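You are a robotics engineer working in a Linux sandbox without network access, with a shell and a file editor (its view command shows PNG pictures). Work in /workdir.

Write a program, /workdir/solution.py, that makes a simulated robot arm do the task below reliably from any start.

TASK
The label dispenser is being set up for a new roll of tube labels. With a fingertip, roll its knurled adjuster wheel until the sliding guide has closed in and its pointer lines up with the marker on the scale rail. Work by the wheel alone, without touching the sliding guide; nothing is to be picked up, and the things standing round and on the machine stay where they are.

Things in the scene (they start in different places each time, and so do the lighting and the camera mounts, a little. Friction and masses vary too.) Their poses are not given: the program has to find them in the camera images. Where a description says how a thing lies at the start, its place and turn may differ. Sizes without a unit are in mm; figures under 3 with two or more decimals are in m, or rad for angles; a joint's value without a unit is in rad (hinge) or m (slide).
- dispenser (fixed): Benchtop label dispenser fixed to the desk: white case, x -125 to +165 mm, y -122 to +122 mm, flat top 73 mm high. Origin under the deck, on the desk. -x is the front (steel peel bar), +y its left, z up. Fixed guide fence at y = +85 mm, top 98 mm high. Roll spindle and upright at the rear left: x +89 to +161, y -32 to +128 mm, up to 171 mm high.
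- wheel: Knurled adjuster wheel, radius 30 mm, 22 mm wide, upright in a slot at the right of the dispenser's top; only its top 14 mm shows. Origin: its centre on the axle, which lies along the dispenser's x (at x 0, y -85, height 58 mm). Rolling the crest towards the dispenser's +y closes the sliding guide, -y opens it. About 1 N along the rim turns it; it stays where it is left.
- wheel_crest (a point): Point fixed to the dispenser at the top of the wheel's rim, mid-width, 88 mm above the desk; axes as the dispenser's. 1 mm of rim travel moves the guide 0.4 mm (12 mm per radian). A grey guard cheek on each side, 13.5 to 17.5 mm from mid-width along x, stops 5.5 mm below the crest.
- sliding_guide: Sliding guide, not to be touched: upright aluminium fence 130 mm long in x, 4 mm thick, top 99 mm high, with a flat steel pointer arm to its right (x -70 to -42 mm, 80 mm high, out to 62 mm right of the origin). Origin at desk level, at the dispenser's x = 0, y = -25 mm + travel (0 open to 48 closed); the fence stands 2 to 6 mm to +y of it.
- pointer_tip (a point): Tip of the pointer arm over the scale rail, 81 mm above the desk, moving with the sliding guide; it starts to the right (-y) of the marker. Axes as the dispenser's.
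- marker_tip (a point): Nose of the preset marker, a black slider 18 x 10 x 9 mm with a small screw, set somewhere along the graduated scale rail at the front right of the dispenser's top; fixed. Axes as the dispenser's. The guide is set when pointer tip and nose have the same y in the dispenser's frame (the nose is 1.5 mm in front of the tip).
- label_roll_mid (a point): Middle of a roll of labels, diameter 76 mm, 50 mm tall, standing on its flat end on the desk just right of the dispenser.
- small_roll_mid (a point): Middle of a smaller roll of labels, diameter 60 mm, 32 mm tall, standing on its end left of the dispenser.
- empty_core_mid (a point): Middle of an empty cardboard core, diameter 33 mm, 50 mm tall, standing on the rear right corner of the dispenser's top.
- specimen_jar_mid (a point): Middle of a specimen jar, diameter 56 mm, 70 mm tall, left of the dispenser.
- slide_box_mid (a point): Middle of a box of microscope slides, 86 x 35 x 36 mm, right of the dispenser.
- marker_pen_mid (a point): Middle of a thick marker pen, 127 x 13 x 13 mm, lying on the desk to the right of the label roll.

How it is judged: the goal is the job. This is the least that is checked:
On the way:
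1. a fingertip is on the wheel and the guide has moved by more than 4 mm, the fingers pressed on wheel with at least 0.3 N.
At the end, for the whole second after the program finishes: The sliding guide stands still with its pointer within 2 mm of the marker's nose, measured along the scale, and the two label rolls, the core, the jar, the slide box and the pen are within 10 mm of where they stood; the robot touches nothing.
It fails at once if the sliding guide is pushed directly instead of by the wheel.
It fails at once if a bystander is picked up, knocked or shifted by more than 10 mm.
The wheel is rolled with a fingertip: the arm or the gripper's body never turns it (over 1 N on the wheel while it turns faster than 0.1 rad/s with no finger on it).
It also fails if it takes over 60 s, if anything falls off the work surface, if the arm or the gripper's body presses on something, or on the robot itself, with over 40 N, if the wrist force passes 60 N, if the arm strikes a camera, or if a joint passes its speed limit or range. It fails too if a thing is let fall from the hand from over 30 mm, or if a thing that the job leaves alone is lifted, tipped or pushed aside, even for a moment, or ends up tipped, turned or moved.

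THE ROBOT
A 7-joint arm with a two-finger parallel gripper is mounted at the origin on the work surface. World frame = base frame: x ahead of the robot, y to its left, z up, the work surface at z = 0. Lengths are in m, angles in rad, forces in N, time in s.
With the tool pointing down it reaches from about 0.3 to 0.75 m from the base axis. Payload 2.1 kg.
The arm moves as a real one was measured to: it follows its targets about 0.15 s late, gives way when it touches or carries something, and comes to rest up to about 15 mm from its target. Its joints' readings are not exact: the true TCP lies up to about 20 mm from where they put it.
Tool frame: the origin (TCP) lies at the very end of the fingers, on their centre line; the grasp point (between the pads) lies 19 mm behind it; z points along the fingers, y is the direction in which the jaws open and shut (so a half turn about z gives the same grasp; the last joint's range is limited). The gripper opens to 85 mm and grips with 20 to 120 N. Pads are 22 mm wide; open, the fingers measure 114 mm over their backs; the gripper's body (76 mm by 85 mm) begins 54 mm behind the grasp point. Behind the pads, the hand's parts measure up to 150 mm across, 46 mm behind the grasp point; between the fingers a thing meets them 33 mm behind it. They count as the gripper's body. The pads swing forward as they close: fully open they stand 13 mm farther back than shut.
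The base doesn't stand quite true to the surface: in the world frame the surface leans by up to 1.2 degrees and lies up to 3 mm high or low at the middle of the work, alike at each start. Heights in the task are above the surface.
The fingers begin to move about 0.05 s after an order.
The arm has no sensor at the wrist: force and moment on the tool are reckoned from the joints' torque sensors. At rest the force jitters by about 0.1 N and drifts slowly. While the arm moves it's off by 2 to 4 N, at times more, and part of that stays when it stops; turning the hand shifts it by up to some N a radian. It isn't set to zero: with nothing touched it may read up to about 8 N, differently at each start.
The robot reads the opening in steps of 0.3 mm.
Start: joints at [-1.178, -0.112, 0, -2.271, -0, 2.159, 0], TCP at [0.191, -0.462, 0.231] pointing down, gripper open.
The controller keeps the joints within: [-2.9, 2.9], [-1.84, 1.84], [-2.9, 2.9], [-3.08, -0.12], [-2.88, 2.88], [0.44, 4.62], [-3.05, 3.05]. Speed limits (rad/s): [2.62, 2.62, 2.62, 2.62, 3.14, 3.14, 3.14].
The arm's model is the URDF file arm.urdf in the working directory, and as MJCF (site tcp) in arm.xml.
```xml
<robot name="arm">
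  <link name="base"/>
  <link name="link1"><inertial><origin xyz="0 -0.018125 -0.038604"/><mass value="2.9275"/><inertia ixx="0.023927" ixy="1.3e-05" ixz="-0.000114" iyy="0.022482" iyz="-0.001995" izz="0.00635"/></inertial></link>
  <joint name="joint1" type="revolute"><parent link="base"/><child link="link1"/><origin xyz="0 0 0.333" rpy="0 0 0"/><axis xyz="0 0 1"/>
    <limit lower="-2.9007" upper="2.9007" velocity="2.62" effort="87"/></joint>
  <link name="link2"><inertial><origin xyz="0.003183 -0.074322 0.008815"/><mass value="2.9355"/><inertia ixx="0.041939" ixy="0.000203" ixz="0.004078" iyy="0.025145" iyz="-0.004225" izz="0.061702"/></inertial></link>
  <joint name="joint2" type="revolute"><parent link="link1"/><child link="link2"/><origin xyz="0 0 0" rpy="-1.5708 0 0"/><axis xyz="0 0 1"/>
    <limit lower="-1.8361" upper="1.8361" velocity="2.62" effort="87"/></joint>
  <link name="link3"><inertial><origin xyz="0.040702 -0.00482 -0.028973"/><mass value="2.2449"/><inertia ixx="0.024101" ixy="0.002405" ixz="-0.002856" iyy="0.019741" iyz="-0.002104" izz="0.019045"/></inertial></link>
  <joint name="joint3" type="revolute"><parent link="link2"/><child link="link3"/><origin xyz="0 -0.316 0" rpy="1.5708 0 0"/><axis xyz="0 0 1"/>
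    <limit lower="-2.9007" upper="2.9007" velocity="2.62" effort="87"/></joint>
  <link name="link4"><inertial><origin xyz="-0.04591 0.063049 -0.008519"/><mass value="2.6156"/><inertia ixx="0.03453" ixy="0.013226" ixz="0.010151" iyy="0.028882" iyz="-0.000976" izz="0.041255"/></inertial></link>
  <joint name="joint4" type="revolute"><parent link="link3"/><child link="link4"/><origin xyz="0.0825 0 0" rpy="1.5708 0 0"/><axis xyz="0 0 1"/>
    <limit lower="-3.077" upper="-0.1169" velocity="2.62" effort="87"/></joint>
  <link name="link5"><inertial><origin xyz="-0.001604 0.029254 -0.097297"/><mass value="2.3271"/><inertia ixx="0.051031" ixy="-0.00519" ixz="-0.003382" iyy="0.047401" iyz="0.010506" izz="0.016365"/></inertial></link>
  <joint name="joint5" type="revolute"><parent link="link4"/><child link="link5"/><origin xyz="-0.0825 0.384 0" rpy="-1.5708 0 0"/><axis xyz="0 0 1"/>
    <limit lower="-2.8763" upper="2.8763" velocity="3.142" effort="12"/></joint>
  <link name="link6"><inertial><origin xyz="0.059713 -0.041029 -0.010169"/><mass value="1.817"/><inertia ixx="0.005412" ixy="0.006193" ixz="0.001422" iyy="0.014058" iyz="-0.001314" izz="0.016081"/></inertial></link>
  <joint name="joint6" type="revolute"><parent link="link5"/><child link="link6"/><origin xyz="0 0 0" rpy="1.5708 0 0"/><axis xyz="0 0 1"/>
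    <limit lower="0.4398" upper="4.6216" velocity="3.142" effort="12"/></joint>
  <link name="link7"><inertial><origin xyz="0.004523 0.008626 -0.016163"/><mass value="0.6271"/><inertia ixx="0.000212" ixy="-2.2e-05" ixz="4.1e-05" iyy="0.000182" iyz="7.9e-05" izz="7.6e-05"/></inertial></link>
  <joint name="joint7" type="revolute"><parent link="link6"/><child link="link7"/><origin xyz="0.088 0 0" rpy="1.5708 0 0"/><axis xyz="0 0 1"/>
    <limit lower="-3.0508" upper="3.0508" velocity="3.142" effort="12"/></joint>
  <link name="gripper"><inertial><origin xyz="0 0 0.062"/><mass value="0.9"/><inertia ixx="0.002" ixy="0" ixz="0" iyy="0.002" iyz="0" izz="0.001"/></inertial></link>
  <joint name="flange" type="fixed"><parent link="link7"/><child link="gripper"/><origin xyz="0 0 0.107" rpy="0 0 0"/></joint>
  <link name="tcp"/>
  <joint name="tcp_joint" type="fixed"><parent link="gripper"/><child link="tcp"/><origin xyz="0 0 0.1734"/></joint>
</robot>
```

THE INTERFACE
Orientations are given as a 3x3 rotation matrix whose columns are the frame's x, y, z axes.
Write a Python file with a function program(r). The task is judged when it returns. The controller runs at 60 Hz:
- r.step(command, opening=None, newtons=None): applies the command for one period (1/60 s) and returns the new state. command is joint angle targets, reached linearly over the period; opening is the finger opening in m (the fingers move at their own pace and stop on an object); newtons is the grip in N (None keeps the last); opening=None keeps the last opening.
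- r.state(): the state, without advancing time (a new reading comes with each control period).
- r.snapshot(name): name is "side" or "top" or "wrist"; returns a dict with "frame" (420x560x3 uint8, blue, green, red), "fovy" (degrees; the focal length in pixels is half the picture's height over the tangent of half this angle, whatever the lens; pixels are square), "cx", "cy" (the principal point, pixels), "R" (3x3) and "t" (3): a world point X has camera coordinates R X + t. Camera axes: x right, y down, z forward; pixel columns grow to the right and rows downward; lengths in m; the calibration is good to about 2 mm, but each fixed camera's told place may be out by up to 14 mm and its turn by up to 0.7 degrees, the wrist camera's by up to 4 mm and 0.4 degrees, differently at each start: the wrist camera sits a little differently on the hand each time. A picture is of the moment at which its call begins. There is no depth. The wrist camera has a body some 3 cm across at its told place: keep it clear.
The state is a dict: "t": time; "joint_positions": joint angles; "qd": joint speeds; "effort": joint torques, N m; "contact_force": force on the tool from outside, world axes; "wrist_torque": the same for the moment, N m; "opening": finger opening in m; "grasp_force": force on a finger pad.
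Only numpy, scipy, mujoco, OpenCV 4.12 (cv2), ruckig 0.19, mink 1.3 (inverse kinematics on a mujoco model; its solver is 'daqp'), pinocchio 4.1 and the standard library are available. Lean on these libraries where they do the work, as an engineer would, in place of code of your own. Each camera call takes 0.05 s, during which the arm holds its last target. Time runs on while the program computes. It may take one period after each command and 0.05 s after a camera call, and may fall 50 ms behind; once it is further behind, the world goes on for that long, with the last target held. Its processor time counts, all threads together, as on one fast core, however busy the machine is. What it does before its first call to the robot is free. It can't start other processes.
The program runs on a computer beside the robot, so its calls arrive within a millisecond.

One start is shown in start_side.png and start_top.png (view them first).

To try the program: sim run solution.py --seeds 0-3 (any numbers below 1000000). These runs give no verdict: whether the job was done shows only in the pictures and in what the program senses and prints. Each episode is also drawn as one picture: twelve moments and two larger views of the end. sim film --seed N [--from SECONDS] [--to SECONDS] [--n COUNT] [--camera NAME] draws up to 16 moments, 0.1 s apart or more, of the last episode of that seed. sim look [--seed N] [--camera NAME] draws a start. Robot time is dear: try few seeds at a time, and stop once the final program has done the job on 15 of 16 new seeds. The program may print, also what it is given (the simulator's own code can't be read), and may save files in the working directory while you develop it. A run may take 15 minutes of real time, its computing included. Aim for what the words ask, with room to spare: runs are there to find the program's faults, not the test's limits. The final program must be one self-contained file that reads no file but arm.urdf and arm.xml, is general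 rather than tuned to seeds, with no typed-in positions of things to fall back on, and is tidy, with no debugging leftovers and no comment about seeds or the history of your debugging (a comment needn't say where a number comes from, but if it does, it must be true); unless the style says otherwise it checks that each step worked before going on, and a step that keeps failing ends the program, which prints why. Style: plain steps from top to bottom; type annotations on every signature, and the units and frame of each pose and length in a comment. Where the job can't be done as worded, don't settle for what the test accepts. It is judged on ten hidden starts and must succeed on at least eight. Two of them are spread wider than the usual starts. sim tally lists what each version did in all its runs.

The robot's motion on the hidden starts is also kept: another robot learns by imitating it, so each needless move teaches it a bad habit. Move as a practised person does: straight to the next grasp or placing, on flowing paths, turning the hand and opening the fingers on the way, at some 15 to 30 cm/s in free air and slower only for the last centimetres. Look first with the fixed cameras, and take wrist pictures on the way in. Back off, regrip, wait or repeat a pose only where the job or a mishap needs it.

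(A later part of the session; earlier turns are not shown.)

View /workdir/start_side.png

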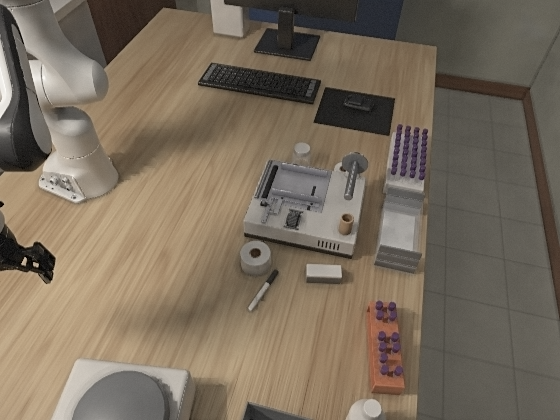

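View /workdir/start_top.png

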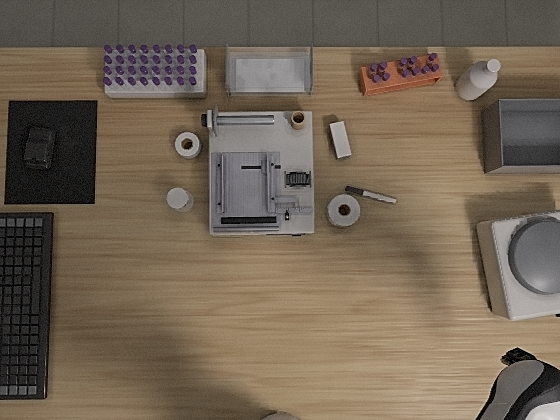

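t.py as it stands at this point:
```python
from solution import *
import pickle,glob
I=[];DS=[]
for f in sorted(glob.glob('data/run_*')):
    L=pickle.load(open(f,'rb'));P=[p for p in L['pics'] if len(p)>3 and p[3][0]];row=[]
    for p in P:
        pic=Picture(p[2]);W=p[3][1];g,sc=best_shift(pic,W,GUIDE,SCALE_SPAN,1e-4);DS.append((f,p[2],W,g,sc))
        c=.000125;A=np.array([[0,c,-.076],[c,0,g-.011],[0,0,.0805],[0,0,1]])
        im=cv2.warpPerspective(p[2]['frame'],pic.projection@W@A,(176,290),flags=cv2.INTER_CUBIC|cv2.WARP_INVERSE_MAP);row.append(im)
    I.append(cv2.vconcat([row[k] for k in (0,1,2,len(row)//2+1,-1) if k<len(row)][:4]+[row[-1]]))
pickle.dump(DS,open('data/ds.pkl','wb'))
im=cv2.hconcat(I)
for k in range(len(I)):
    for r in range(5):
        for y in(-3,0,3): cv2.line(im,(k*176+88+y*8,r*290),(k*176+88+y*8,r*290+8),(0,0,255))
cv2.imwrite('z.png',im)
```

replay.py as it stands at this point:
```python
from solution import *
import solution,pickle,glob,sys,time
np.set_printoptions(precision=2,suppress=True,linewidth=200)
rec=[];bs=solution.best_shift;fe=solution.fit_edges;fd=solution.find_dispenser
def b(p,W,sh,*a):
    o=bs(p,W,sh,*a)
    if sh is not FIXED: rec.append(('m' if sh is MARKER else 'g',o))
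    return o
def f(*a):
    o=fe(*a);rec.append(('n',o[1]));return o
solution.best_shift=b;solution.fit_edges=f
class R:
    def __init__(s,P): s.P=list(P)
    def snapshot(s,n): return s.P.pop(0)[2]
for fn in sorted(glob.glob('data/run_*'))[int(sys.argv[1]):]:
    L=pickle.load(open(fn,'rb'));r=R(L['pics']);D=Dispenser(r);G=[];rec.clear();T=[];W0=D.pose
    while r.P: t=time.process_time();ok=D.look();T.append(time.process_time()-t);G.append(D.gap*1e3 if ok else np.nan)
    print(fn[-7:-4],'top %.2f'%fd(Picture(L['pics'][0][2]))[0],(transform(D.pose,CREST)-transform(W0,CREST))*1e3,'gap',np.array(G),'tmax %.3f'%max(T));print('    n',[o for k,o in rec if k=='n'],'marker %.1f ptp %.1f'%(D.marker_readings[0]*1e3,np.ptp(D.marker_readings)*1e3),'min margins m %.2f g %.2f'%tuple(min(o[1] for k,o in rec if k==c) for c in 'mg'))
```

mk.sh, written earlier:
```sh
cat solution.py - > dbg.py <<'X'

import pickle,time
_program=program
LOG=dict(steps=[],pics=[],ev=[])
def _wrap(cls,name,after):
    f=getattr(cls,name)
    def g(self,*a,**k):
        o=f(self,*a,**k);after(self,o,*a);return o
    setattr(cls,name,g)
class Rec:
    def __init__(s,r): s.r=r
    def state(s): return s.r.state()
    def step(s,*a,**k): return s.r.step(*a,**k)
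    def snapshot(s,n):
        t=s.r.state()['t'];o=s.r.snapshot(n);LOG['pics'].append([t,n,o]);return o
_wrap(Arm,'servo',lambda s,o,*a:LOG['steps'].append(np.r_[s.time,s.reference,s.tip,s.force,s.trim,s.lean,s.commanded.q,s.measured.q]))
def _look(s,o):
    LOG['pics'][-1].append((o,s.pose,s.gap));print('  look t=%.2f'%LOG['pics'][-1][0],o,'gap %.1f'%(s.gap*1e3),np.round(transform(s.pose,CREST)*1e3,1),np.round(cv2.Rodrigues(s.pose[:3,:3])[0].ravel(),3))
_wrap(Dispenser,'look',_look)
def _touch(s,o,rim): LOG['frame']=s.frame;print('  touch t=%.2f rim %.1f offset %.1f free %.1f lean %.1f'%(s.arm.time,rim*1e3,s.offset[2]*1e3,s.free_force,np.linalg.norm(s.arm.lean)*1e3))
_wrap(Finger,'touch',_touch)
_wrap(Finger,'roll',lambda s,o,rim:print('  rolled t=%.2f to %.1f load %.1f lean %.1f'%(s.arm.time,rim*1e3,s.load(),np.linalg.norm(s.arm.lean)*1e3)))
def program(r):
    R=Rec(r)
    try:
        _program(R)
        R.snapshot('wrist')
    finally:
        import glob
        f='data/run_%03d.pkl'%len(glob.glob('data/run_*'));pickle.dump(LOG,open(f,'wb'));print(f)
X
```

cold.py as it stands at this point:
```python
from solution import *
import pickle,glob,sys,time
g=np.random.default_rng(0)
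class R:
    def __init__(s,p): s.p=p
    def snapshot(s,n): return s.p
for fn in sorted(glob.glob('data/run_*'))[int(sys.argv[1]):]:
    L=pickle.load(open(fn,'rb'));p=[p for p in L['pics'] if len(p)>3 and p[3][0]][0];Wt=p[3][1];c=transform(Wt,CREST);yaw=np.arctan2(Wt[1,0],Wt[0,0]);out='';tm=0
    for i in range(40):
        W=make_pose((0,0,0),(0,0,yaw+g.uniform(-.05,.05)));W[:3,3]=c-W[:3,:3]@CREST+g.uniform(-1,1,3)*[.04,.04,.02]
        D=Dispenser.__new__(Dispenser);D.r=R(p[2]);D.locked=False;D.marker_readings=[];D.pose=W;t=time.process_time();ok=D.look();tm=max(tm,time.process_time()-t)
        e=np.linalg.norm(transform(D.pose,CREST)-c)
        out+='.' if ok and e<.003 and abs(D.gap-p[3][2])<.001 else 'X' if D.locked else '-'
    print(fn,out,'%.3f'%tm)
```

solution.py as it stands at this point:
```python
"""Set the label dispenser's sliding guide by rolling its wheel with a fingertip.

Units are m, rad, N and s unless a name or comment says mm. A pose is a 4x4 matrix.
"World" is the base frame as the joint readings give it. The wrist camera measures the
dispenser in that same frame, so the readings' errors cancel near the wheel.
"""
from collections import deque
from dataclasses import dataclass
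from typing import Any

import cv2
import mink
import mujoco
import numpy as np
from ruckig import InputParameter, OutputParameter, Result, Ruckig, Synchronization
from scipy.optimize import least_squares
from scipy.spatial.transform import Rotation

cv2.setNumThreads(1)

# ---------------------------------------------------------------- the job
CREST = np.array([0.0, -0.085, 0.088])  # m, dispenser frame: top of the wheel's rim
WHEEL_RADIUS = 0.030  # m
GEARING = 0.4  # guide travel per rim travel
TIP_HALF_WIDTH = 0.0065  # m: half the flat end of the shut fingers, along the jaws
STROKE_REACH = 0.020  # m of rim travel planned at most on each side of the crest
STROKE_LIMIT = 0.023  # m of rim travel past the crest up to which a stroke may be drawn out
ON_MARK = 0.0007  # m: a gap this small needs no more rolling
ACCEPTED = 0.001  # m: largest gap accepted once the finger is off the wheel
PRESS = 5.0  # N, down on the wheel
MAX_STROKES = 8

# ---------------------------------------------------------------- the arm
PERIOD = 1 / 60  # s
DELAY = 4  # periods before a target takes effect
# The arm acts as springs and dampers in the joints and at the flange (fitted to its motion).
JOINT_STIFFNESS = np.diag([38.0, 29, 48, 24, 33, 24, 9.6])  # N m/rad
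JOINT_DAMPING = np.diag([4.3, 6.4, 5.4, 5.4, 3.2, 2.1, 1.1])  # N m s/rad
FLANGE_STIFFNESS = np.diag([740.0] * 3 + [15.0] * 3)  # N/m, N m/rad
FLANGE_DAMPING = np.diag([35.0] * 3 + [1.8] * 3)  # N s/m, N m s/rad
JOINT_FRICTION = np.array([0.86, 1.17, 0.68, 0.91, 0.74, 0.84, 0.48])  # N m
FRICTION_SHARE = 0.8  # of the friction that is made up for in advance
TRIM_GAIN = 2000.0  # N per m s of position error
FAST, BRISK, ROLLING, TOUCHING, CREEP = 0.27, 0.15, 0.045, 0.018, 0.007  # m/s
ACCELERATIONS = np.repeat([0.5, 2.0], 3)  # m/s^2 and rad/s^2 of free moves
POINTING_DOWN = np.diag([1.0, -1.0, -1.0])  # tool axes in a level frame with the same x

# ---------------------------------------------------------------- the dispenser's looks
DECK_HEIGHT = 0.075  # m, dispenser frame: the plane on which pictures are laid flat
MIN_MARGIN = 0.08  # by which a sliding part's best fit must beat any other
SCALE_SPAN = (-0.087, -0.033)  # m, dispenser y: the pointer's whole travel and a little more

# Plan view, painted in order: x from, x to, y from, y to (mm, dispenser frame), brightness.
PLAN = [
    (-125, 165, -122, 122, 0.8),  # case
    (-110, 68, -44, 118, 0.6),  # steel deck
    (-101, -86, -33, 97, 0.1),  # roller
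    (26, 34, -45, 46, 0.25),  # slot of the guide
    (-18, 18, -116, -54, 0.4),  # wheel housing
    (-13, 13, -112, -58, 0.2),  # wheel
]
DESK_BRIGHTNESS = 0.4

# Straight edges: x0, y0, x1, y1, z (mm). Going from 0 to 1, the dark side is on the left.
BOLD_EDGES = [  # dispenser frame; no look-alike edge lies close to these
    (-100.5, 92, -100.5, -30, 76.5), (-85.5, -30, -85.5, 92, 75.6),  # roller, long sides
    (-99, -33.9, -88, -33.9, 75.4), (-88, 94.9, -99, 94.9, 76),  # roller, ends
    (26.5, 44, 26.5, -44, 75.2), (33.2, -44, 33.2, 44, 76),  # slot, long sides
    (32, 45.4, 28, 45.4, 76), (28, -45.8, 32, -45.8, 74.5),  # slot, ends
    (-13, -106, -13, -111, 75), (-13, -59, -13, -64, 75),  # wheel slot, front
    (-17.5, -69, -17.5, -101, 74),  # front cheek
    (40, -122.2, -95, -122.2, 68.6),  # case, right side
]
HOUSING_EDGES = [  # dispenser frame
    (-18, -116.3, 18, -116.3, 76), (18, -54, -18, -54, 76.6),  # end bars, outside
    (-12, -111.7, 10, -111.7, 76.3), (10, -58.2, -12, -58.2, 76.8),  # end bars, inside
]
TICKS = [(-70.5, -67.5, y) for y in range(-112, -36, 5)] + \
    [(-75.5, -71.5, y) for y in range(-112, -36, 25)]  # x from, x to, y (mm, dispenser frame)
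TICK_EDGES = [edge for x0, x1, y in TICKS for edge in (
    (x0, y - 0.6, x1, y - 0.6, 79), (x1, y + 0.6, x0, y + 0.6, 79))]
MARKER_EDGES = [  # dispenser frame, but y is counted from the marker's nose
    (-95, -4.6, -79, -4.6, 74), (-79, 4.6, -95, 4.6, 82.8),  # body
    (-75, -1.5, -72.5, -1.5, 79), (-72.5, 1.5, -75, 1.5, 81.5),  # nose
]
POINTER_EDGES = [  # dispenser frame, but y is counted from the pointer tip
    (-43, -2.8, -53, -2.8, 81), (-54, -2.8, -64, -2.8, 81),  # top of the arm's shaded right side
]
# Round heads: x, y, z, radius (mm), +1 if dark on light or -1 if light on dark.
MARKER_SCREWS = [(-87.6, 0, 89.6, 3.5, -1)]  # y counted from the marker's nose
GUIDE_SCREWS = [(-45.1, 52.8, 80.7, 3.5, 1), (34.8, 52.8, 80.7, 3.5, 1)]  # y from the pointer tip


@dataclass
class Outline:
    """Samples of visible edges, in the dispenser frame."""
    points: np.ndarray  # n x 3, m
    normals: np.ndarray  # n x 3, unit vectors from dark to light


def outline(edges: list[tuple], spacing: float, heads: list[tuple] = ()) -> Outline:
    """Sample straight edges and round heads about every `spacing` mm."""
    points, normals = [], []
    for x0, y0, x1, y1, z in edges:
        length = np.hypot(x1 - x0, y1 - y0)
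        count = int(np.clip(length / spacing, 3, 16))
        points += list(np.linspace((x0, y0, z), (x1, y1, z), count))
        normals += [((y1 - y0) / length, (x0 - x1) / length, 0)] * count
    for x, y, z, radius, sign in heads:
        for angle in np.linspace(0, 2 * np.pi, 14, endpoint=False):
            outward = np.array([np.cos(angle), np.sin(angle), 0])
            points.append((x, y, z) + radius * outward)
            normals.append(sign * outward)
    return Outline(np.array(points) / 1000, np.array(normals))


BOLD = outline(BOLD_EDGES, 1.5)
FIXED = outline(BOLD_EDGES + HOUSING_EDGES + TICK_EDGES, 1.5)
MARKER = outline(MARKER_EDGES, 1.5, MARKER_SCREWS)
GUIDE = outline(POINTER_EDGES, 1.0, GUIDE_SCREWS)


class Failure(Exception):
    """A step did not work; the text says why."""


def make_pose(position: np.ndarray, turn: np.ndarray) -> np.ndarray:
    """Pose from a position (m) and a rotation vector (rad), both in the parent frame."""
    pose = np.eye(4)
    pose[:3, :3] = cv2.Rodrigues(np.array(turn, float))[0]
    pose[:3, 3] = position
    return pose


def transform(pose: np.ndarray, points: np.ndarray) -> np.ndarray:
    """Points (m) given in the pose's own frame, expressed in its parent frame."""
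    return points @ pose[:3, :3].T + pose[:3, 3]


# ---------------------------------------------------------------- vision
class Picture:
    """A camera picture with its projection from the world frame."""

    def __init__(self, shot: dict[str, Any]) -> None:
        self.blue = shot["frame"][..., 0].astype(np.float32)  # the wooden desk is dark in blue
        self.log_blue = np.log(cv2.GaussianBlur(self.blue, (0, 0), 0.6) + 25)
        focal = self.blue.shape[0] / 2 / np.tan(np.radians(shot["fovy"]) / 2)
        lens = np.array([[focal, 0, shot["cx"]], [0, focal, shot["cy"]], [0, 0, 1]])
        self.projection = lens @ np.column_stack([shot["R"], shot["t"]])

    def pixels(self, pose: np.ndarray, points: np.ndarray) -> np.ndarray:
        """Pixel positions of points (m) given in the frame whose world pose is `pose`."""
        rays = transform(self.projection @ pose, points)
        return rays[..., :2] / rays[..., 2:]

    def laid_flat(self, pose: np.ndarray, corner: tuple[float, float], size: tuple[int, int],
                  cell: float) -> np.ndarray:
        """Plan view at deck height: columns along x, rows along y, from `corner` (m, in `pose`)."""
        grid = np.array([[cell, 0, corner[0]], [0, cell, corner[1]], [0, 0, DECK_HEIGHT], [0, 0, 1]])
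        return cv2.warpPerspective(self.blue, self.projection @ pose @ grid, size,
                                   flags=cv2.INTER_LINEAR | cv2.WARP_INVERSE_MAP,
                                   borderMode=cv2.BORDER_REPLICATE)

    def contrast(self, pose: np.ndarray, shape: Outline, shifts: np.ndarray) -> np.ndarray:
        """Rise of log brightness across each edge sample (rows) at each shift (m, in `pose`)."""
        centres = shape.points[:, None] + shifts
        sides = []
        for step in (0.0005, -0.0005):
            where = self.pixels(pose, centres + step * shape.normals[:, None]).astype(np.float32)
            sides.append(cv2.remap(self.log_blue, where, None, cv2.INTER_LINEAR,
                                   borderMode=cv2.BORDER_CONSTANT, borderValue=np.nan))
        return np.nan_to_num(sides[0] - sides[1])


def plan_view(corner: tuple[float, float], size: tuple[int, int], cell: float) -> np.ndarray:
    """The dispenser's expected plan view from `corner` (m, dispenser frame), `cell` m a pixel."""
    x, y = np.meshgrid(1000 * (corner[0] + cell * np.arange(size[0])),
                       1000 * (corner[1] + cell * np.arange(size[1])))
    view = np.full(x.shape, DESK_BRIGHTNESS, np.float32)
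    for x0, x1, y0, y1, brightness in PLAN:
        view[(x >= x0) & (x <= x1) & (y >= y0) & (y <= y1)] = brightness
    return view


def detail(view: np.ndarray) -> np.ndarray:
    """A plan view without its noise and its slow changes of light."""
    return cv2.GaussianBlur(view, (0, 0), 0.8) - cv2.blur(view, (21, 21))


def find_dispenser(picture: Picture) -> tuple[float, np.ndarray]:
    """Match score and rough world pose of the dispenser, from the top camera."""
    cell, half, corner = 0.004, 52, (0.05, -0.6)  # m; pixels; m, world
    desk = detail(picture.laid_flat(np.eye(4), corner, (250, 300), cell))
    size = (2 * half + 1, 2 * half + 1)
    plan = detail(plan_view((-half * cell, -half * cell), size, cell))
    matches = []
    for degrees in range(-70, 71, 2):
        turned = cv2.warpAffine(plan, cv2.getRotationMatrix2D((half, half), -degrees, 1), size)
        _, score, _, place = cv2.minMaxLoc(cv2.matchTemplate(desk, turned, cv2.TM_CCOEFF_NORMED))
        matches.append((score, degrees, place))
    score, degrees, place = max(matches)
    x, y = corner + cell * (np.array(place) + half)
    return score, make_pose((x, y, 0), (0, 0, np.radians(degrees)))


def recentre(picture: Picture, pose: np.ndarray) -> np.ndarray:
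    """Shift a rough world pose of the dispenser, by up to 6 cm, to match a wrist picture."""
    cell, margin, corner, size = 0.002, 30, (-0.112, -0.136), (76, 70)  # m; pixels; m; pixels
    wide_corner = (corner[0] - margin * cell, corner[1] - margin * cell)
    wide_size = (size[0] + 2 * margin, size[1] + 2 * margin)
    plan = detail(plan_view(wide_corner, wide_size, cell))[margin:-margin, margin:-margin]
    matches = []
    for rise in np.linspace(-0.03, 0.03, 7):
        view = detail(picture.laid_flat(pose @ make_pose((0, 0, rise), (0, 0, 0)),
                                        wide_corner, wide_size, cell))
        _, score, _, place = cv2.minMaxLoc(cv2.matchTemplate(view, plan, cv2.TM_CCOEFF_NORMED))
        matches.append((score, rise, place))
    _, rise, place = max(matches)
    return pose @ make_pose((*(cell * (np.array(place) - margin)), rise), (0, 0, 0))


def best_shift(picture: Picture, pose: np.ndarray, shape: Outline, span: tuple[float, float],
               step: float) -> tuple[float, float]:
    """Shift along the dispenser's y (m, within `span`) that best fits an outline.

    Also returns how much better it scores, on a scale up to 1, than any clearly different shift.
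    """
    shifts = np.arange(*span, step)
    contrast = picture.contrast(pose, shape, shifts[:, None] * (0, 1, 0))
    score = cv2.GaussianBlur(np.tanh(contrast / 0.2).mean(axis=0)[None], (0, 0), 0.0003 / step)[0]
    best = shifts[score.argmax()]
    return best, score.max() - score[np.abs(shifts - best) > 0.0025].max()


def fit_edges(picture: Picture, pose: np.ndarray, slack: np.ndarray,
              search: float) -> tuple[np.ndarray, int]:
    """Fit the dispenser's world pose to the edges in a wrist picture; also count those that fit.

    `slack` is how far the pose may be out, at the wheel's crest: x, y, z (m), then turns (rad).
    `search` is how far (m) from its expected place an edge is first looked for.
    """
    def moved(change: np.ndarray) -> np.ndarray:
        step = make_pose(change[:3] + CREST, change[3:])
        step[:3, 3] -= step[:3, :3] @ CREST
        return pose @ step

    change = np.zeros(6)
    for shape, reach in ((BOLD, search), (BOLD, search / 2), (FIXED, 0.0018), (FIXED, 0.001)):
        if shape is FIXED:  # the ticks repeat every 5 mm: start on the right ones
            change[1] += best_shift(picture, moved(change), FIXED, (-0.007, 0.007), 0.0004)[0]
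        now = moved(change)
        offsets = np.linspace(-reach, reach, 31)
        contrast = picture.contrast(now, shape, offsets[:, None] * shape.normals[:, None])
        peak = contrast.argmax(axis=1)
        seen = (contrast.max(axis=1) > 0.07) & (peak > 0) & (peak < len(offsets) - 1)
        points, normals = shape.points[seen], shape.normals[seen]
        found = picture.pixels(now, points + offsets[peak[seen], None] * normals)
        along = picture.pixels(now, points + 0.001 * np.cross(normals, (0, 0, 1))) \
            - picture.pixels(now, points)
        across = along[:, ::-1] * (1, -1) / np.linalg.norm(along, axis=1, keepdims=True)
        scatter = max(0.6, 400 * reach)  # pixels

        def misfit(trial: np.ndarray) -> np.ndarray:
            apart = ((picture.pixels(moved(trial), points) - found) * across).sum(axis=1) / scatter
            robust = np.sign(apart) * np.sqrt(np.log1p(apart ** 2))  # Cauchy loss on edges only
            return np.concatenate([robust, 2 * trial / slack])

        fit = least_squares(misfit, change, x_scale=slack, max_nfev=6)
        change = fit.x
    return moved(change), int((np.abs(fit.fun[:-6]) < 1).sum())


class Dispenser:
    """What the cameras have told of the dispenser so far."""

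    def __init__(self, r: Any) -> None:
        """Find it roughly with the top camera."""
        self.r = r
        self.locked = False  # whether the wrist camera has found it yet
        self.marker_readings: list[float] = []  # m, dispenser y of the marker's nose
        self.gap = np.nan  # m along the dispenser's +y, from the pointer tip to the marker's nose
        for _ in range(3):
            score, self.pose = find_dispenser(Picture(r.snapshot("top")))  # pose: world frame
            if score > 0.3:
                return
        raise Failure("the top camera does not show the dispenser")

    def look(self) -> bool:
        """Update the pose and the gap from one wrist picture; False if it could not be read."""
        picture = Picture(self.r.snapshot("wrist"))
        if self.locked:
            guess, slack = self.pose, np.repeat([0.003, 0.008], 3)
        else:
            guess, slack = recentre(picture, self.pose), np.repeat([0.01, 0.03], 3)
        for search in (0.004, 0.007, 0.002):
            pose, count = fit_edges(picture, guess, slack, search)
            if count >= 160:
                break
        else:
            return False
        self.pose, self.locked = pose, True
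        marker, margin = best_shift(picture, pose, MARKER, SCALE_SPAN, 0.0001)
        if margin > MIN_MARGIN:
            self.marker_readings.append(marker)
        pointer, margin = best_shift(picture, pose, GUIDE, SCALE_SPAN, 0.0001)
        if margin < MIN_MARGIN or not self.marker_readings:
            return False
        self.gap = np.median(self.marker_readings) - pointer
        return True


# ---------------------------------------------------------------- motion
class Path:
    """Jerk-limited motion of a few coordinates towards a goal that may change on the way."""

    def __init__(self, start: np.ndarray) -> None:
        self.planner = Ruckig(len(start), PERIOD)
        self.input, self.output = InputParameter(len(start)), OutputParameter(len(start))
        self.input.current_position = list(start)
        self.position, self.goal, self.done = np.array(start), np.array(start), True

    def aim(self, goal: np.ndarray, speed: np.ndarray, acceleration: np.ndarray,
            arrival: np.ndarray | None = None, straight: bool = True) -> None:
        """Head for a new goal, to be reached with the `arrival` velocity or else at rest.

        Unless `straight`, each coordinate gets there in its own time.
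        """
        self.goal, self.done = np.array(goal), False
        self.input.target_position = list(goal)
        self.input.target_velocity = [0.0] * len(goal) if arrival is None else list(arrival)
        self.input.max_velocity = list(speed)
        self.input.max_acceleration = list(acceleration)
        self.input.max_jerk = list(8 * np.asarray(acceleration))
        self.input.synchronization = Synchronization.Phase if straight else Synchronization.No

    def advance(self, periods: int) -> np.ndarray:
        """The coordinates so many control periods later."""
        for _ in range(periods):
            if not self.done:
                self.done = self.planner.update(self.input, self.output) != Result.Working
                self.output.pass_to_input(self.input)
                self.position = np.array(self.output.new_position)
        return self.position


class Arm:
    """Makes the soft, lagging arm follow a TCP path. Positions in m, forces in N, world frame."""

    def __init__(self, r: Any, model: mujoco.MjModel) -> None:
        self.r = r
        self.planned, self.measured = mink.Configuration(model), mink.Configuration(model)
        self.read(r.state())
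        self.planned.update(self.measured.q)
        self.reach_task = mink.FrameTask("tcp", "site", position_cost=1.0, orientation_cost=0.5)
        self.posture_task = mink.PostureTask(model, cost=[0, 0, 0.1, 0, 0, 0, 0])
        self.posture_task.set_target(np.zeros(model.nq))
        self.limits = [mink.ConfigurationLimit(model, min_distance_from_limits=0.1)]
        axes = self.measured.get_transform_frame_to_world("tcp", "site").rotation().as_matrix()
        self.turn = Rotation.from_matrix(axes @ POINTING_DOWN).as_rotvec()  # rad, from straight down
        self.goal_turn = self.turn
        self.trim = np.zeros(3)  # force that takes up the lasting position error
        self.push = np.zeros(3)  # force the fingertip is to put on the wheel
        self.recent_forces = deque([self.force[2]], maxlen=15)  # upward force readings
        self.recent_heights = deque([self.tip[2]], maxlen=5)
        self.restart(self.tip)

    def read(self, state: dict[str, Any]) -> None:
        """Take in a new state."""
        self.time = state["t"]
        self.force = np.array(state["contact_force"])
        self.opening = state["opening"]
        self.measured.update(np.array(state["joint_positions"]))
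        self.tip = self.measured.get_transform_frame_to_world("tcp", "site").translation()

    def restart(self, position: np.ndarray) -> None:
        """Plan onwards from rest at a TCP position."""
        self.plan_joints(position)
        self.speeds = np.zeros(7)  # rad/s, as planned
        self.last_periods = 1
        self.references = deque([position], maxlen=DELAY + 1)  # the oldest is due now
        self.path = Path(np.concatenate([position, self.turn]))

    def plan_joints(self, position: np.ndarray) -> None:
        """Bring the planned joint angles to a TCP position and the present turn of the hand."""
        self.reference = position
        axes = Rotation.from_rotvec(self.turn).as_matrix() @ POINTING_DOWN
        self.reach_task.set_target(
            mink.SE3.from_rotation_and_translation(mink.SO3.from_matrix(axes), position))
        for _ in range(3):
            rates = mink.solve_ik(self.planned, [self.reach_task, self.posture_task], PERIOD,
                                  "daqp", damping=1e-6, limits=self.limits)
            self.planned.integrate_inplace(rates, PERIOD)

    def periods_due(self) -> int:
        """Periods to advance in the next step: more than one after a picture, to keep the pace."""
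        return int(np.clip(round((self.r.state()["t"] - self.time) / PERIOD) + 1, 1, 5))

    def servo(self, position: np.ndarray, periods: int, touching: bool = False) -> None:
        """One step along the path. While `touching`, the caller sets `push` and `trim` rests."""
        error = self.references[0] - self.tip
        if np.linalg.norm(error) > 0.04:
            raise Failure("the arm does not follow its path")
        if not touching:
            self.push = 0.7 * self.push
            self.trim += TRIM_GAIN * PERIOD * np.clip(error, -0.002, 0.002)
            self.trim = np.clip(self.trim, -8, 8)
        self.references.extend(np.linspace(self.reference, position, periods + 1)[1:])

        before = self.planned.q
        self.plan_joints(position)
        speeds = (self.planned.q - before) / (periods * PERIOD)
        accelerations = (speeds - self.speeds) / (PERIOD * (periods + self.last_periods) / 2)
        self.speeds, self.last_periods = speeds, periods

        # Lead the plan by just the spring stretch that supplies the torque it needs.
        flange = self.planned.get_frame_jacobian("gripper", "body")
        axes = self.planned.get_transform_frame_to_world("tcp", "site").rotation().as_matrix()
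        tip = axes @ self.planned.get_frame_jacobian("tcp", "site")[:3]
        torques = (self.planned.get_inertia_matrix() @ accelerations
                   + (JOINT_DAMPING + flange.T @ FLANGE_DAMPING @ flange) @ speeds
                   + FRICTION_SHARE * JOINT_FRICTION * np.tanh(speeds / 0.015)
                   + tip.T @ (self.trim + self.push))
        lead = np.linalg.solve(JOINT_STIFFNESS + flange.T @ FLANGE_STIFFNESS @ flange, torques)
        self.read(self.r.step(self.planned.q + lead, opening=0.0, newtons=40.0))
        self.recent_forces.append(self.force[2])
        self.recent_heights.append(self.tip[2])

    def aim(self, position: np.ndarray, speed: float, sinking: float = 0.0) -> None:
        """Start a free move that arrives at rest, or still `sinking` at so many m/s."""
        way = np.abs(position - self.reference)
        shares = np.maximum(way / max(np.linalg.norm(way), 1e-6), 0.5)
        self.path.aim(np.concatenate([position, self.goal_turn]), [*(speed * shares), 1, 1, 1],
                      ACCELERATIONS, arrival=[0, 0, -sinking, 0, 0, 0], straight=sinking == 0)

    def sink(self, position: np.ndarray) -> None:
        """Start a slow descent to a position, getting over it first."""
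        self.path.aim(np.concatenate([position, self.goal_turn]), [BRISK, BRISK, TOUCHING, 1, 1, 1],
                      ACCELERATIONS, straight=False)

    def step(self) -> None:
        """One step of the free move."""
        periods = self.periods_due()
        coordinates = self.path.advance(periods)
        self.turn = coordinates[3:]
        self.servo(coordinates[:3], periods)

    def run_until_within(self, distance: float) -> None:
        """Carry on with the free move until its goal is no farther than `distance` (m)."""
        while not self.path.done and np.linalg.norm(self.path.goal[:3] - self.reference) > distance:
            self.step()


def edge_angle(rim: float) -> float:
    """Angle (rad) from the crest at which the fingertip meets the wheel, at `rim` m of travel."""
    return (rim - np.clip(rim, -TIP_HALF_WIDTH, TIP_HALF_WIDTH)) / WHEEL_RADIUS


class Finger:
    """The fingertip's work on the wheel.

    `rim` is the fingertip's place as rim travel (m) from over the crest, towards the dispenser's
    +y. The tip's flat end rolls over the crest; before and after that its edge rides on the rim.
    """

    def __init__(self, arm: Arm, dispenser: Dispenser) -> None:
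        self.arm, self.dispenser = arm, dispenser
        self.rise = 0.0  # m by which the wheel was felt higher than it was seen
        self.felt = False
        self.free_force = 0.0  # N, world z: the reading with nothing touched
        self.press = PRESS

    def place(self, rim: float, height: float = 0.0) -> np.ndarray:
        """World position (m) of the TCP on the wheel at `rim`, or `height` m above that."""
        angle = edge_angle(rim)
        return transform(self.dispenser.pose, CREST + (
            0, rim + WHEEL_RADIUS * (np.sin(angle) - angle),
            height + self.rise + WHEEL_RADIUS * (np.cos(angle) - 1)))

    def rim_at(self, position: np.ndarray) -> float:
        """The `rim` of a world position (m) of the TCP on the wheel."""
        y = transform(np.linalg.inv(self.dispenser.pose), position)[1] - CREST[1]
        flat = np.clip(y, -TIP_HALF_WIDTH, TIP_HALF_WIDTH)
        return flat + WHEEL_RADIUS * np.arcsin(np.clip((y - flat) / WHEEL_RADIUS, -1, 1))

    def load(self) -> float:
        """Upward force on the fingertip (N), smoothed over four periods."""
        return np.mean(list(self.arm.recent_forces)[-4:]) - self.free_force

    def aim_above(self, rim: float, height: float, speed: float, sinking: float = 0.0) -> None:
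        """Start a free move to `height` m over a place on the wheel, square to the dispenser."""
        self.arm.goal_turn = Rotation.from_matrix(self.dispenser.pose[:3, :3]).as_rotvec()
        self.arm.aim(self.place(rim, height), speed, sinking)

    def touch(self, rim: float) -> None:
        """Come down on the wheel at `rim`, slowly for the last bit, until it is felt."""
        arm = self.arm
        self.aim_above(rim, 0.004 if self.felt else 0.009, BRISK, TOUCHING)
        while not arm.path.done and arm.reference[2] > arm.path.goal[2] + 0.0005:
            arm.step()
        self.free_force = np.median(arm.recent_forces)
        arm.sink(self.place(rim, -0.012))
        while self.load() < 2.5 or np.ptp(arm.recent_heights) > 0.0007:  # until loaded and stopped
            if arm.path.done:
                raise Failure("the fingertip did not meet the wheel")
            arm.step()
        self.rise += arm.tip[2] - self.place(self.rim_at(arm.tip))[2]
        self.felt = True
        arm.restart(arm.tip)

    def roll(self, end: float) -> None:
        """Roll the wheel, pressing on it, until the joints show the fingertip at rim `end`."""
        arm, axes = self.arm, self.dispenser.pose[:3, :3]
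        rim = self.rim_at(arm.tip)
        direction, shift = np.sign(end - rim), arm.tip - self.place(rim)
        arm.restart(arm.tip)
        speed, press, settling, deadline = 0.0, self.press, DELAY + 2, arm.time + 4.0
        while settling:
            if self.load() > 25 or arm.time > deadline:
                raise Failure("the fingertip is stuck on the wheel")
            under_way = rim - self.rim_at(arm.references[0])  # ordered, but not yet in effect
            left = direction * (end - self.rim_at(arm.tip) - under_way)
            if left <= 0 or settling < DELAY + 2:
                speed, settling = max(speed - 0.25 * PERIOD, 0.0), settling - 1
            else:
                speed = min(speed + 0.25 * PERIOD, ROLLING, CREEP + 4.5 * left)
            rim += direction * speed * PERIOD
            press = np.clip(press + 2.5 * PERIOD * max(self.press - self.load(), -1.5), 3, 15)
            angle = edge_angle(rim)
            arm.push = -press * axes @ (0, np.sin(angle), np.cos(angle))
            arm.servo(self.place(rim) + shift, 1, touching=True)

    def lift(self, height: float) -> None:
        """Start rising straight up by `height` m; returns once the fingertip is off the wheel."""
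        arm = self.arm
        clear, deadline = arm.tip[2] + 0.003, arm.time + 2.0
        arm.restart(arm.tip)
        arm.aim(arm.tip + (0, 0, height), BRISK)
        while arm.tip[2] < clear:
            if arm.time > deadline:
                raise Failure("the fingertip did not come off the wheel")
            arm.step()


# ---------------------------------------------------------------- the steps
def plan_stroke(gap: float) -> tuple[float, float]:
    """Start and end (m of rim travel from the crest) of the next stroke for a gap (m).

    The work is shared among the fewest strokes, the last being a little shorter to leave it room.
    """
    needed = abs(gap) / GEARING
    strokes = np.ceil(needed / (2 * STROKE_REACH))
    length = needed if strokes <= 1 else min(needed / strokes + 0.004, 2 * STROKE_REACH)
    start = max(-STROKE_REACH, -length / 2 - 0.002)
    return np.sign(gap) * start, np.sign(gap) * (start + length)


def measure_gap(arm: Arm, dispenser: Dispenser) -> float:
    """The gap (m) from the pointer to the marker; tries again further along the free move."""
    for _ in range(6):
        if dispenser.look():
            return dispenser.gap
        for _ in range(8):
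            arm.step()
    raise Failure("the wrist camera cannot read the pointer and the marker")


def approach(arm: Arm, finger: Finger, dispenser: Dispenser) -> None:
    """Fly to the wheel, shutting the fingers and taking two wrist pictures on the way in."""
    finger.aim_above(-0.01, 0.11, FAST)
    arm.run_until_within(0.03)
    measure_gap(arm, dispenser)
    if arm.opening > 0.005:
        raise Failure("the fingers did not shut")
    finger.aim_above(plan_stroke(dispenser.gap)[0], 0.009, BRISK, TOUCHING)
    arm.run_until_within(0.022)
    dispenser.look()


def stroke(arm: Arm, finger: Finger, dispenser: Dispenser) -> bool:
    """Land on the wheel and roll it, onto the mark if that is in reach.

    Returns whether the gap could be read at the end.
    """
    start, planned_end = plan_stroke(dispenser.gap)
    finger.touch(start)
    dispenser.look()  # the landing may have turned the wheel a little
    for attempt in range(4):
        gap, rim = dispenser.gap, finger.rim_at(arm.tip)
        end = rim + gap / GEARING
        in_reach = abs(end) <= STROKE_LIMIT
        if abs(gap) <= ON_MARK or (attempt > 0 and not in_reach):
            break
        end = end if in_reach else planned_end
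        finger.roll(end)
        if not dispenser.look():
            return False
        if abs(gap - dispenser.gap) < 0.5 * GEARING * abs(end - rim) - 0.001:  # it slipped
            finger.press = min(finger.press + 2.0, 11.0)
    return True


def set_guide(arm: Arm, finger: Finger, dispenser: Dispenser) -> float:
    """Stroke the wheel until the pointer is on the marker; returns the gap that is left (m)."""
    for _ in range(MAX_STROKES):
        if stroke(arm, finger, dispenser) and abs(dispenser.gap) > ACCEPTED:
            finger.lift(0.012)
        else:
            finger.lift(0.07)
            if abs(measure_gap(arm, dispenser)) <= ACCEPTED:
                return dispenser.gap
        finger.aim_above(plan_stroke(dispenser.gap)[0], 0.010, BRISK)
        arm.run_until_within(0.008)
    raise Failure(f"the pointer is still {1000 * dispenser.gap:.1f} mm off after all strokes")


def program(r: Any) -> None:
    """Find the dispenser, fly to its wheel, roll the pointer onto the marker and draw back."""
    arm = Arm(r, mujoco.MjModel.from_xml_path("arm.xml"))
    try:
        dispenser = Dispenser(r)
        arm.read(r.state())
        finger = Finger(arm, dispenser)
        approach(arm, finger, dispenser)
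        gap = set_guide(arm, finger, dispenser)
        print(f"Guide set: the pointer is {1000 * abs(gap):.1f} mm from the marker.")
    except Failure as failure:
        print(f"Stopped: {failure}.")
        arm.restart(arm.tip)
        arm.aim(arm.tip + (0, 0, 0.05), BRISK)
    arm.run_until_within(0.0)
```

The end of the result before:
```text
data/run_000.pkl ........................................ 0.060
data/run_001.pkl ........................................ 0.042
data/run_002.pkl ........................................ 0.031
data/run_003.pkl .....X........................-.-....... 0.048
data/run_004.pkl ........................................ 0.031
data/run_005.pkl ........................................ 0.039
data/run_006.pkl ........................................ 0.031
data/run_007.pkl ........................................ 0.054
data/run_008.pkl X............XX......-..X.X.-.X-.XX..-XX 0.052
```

```bash
cd /workdir; cat > t.py <<'E'
import solution
from solution import *
fe=solution.fit_edges;N=[]
def f(*a):
    o=fe(*a);N.append((o[1],np.round((transform(a[1],CREST)-c)*1e3).tolist()));return o
solution.fit_edges=f
exec(open('cold.py').read().replace("        out+=","        if not(ok and e<.003 and abs(D.gap-p[3][2])<.001): print(ok,N,np.round((transform(D.pose,CREST)-c)*1e3,1),D.gap-p[3][2],np.round(cv2.Rodrigues(Wt[:3,:3].T@D.pose[:3,:3])[0].ravel(),3))\n        N.clear();out+="))
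E
python t.py 0
```

```text
data/run_000.pkl ........................................ 0.058
data/run_001.pkl ........................................ 0.041
data/run_002.pkl ........................................ 0.032
True [(170, [-2.0, -1.0, 10.0])] [-2.2 -0.8  5.4] -0.0003000000000000086 [-0.031 -0.034 -0.013]
Traceback (most recent call last):
  File "/workdir/t.py", line 7, in <module>
    exec(open('cold.py').read().replace("        out+=","        if not(ok and e<.003 and abs(D.gap-p[3][2])<.001): print(ok,N,np.round((transform(D.pose,CREST)-c)*1e3,1),D.gap-p[3][2],np.round(cv2.Rodrigues(Wt[:3,:3].T@D.pose[:3,:3])[0].ravel(),3))\n        N.clear();out+="))
    ~~~~^^^^^^^^^^^^^^^^^^^^^^^^^^^^^^^^^^^^^^^^^^^^^^^^^^^^^^^^^^^^^^^^^^^^^^^^^^^^^^^^^^^^^^^^^^^^^^^^^^^^^^^^^^^^^^^^^^^^^^^^^^^^^^^^^^^^^^^^^^^^^^^^^^^^^^^^^^^^^^^^^^^^^^^^^^^^^^^^^^^^^^^^^^^^^^^^^^^^^^^^^^^^^^^^^^^^^^^^^^^^^^^^^^^^^^^^^^^^^^^^^^^^^^^^^^^^^^^^^^^^^^^^^^^^^
  File "<string>", line 13, in <module>
AttributeError: 'Dispenser' object has no attribute 'gap'
```

```bash
cd /workdir; sed -i 's/D.locked=False;/D.locked=False;D.gap=np.nan;/' cold.py; python t.py 0
```

```text
data/run_000.pkl ........................................ 0.059
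data/run_001.pkl ........................................ 0.042
data/run_002.pkl ........................................ 0.033
True [(170, [-2.0, -1.0, 10.0])] [-2.2 -0.8  5.4] -0.0003000000000000086 [-0.031 -0.034 -0.013]
False [(72, [-4.0, -2.0, 16.0]), (100, [-4.0, -2.0, 16.0]), (69, [-4.0, -2.0, 16.0])] [17.7 14.1  6.3] nan [ 0.004  0.042 -0.049]
False [(99, [-4.0, -2.0, 15.0]), (99, [-4.0, -2.0, 15.0]), (75, [-4.0, -2.0, 15.0])] [-25.4  -6.3  -4.9] nan [ 0.004  0.042 -0.049]
data/run_003.pkl .....X........................-.-....... 0.054
data/run_004.pkl ........................................ 0.031
data/run_005.pkl ........................................ 0.043
data/run_006.pkl ........................................ 0.032
data/run_007.pkl ........................................ 0.057
True [(138, [2.0, 2.0, 7.0]), (164, [2.0, 2.0, 7.0])] [-0.3 -0.6  6.1] -0.0003000000000000086 [-0.056  0.002  0.001]
True [(127, [2.0, 3.0, 9.0]), (171, [2.0, 3.0, 9.0])] [-0.4 -0.5  5.2] -0.0003000000000000086 [-0.049 -0.     0.   ]
True [(71, [4.0, 3.0, 1.0]), (163, [4.0, 3.0, 1.0])] [-0.3 -0.6  6. ] -0.0003000000000000086 [-0.055  0.003  0.001]
False [(76, [3.0, 5.0, 9.0]), (110, [3.0, 5.0, 9.0]), (61, [3.0, 5.0, 9.0])] [29.8 29.9 -0.9] nan [-0.011  0.04   0.047]
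True [(71, [4.0, 3.0, 2.0]), (161, [4.0, 3.0, 2.0])] [-0.3 -0.7  6.9] -0.00020000000000000573 [-0.064  0.004  0.002]
True [(85, [2.0, 2.0, 6.0]), (162, [2.0, 2.0, 6.0])] [-0.3 -0.7  6.5] -0.0003000000000000086 [-0.06   0.003  0.002]
False [(83, [2.0, 4.0, 10.0]), (126, [2.0, 4.0, 10.0]), (95, [2.0, 4.0, 10.0])] [-6.7 21.7 19.9] nan [-0.011  0.04   0.04 ]
True [(71, [4.0, 2.0, 0.0]), (168, [4.0, 2.0, 0.0])] [-0.2 -0.4  3.8] -0.0003000000000000086 [-0.036  0.002  0.001]
False [(73, [6.0, 3.0, 0.0]), (156, [6.0, 3.0, 0.0]), (81, [6.0, 3.0, 0.0])] [-18.8  12.8  10.4] nan [-0.011  0.04   0.047]
True [(72, [3.0, 4.0, 3.0]), (162, [3.0, 4.0, 3.0])] [-0.3 -0.7  6.3] -0.0003000000000000086 [-0.058  0.003  0.002]
True [(70, [4.0, 3.0, 5.0]), (164, [4.0, 3.0, 5.0])] [-0.3 -0.6  6. ] -0.0003000000000000086 [-0.056  0.002  0.001]
False [(68, [4.0, 3.0, 1.0]), (158, [4.0, 3.0, 1.0]), (82, [4.0, 3.0, 1.0])] [-14.1 -14.4 -18.8] nan [-0.011  0.04   0.043]
True [(124, [3.0, 3.0, 6.0]), (167, [3.0, 3.0, 6.0])] [-0.3 -0.7  7. ] -0.0003000000000000086 [-0.064  0.003  0.002]
True [(72, [2.0, 3.0, 9.0]), (160, [2.0, 3.0, 9.0])] [-0.3 -0.9  8.3] -0.00010000000000000286 [-0.074  0.006  0.003]
data/run_008.pkl X............XX......-..X.X.-.X-.XX..-XX 0.054
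```

```bash
cd /workdir; python - <<'E'
s=open('solution.py').read()
def rep(a,b):
    global s
    assert s.count(a)==1,a
    s=s.replace(a,b)
a=s.index("    matches = []\n    for rise");b=s.index("def best_shift")
s=s[:a]+'''
    def match(rise: float, yaw: float) -> tuple[float, np.ndarray]:
        trial = pose @ make_pose((0, 0, rise), (0, 0, yaw))
        view = detail(picture.laid_flat(trial, wide_corner, wide_size, cell))
        _, score, _, place = cv2.minMaxLoc(cv2.matchTemplate(view, plan, cv2.TM_CCOEFF_NORMED))
        return score, trial @ make_pose((*(cell * (np.array(place) - margin)), 0), (0, 0, 0))

    rises, yaws = np.linspace(-0.03, 0.03, 7), np.linspace(-0.06, 0.06, 7)  # m; rad
    best_rise = max(rises, key=lambda rise: match(rise, 0.0)[0])
    best_yaw = max(yaws, key=lambda yaw: match(best_rise, yaw)[0])
    return max((match(rise, best_yaw) for rise in rises), key=lambda found: found[0])[1]


'''+s[b:]
rep('"""Shift a rough world pose of the dispenser, by up to 6 cm, to match a wrist picture."""','"""Correct a rough world pose of the dispenser, by up to 6 cm, to match a wrist picture."""')
a=s.index("        for search in (0.004");b=s.index("        marker, margin =")
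s=s[:a]+'''        fits = []
        for search in (0.004, 0.007, 0.002):
            fits.append(fit_edges(picture, guess, slack, search))
            if fits[-1][1] >= GOOD_FIT:
                break
        pose, count = max(fits, key=lambda fit: fit[1])
        self.locked = count >= LEAST_FIT
        if not self.locked:
            return False
        self.pose = pose
'''+s[b:]
rep("whether the wrist camera has found it yet","whether the last wrist picture gave its pose")
rep("MIN_MARGIN = 0.08","GOOD_FIT, LEAST_FIT = 190, 150  # edge samples that fit a pose\nMIN_MARGIN = 0.08")
open('solution.py','w').write(s)
E
python cold.py 0; python replay.py 5; sh mk.sh; sim run dbg.py --seeds 1,5,8,9
```

```text
data/run_000.pkl ........................................ 0.052
data/run_001.pkl ........................................ 0.080
data/run_002.pkl ........................................ 0.049
data/run_003.pkl -...-.........................-.-....... 0.070
data/run_004.pkl ........................................ 0.047
data/run_005.pkl ........................................ 0.047
data/run_006.pkl ........................................ 0.049
data/run_007.pkl ........................................ 0.046
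data/run_008.pkl ........................................ 0.061
005 top 0.55 [ 5.54 -6.93  2.4 ] gap [27.9  27.95 28.3  11.45 11.9  11.8  11.8  11.9  11.7 ] tmax 0.047
    n [236, 229, 200, 213, 206, 206, 208, 208, 248] marker -55.5 ptp 0.3 min margins m 0.44 g 0.25
006 top 0.57 [ 25.4  -22.93   7.03] gap [23.5  23.45 23.9   9.    9.3   9.2   9.2   9.2   9.3 ] tmax 0.044
    n [255, 223, 193, 213, 207, 207, 206, 204, 234] marker -54.5 ptp 0.2 min margins m 0.20 g 0.29
007 top 0.64 [11.96 -8.74 10.8 ] gap [22.2 22.2 22.5  8.4  8.9 -0.4 -0.4 -0.6] tmax 0.043
    n [246, 245, 211, 221, 225, 213, 223, 264] marker -58.9 ptp 0.3 min margins m 0.18 g 0.42
008 top 0.52 [ 5.5  -9.3   7.07] gap [24.5 24.5 25.2  9.9 10.4 -0.9 -1.  -1.1] tmax 0.047
    n [224, 221, 198, 213, 206, 203, 213, 256] marker -52.8 ptp 0.3 min margins m 0.18 g 0.36
seed 1: ran (10.57 s)
  peaks (forces smoothed over 0.04 s; joint_speed as a share of its limit): {'wrist_N': 12.14, 'joint_speed': 0.28}
  printed:
      look t=2.80 True gap 23.5 [512.9 132.4  95.5] [-0.013 -0.044  0.375]
      look t=3.55 True gap 23.5 [511.2 134.5  94.4] [-0.013 -0.048  0.378]
      touch t=4.57 rim -18.7 offset -1.8 free -0.8 lean 0.0
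      look t=4.57 True gap 23.8 [509.6 135.2  94.5] [-0.012 -0.051  0.379]
      rolled t=5.88 to 14.7 load 6.1 lean 3.0
      look t=5.88 True gap 9.3 [510.1 135.9  95. ] [-0.012 -0.05   0.379]
      touch t=7.18 rim -13.6 offset -1.0 free 0.0 lean 0.0
      look t=7.18 True gap 9.5 [509.7 135.5  94.6] [-0.012 -0.051  0.379]
      rolled t=8.32 to 9.1 load 8.9 lean 3.0
      look t=8.32 True gap -0.2 [510.1 135.9  95.1] [-0.013 -0.052  0.378]
      look t=8.58 True gap -0.2 [510.2 135.8  95.2] [-0.014 -0.052  0.378]
    Guide set: the pointer is 0.2 mm from the marker.
    data/run_010.pkl
seed 5: ran (9.95 s)
  peaks (forces smoothed over 0.04 s; joint_speed as a share of its limit): {'wrist_N': 10.67, 'joint_speed': 0.23}
  printed:
      look t=1.98 True gap 27.9 [497.1 -97.4  91.1] [-0.013 -0.034 -0.187]
      look t=2.73 True gap 28.0 [496.5 -94.3  90.5] [-0.011 -0.038 -0.184]
      touch t=3.53 rim -20.0 offset 2.6 free 0.2 lean 0.0
      look t=3.53 True gap 28.3 [496.  -93.1  90.2] [-0.008 -0.039 -0.181]
      rolled t=5.02 to 18.9 load 3.8 lean 6.0
      look t=5.02 True gap 11.7 [496.3 -92.7  90.6] [-0.006 -0.041 -0.184]
      touch t=6.43 rim -16.6 offset 3.0 free 0.3 lean 0.0
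      look t=6.43 True gap 12.1 [496.1 -93.   90.1] [-0.007 -0.04  -0.181]
      rolled t=7.70 to 12.3 load 2.5 lean 7.8
      look t=7.70 True gap -0.2 [496.1 -92.8  90.8] [-0.006 -0.044 -0.183]
      look t=7.97 True gap -0.2 [496.5 -92.8  91.1] [-0.006 -0.044 -0.183]
    Guide set: the pointer is 0.2 mm from the marker.
    data/run_009.pkl
seed 8: ran (12.33 s)
  peaks (forces smoothed over 0.04 s; joint_speed as a share of its limit): {'wrist_N': 9.59, 'joint_speed': 0.23}
  printed:
      look t=2.15 True gap 33.5 [551.4 -71.8  95.1] [-0.015 -0.034  0.038]
      look t=2.87 True gap 33.8 [550.2 -69.6  93.6] [-0.008 -0.041  0.038]
      touch t=3.83 rim -18.1 offset -0.1 free 4.1 lean 0.0
      look t=3.83 True gap 34.3 [549.5 -68.3  94.2] [-0.007 -0.041  0.041]
      rolled t=5.12 to 14.1 load 4.3 lean 3.2
      look t=5.12 True gap 19.9 [550.  -68.2  94.5] [-0.009 -0.039  0.037]
      touch t=6.50 rim -16.4 offset -0.3 free 3.7 lean 0.0
      look t=6.50 True gap 20.4 [549.5 -68.4  94.4] [-0.006 -0.043  0.04 ]
      rolled t=7.68 to 12.4 load 6.8 lean 3.0
      look t=7.68 True gap 8.2 [549.9 -68.2  94.9] [-0.007 -0.042  0.039]
      touch t=8.98 rim -12.3 offset -0.5 free 3.7 lean 0.0
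      look t=8.98 True gap 8.6 [549.8 -68.2  93.9] [-0.006 -0.039  0.039]
      rolled t=10.08 to 8.2 load 7.4 lean 3.0
      look t=10.08 True gap -0.2 [549.9 -68.2  94.7] [-0.007 -0.04   0.039]
      look t=10.35 True gap -0.2 [550.2 -68.2  94.9] [-0.008 -0.04   0.039]
    Guide set: the pointer is 0.2 mm from the marker.
    data/run_012.pkl
seed 9: ran (9.63 s)
  peaks (forces smoothed over 0.04 s; joint_speed as a share of its limit): {'wrist_N': 7.67, 'joint_speed': 0.23}
  printed:
      look t=2.17 True gap 21.8 [505.  -61.1  93.6] [-0.022 -0.026  0.236]
      look t=2.88 True gap 21.7 [503.8 -59.3  92.8] [-0.018 -0.031  0.236]
      touch t=3.78 rim -17.6 offset 0.7 free -1.3 lean 0.0
      look t=3.78 True gap 22.0 [503.1 -57.8  93.3] [-0.016 -0.034  0.239]
      rolled t=5.00 to 13.6 load 4.9 lean 4.5
      look t=5.00 True gap 8.5 [503.5 -57.4  93.9] [-0.016 -0.036  0.237]
      touch t=6.37 rim -12.6 offset -0.0 free -1.8 lean 0.0
      look t=6.37 True gap 8.8 [503.2 -57.8  93.8] [-0.016 -0.037  0.239]
      rolled t=7.38 to 8.6 load 6.2 lean 3.7
      look t=7.38 True gap 0.0 [503.5 -57.5  94. ] [-0.015 -0.035  0.237]
      look t=7.65 True gap 0.0 [503.6 -57.6  94.4] [-0.016 -0.036  0.237]
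    Guide set: the pointer is 0.0 mm from the marker.
    data/run_011.pkl
seed 1 drawn, picture: /workdir/pics/film_19_1.png
seed 5 drawn, picture: /workdir/pics/film_19_5.png
seed 8 drawn, picture: /workdir/pics/film_19_8.png
seed 9 drawn, picture: /workdir/pics/film_19_9.png
4 run
```

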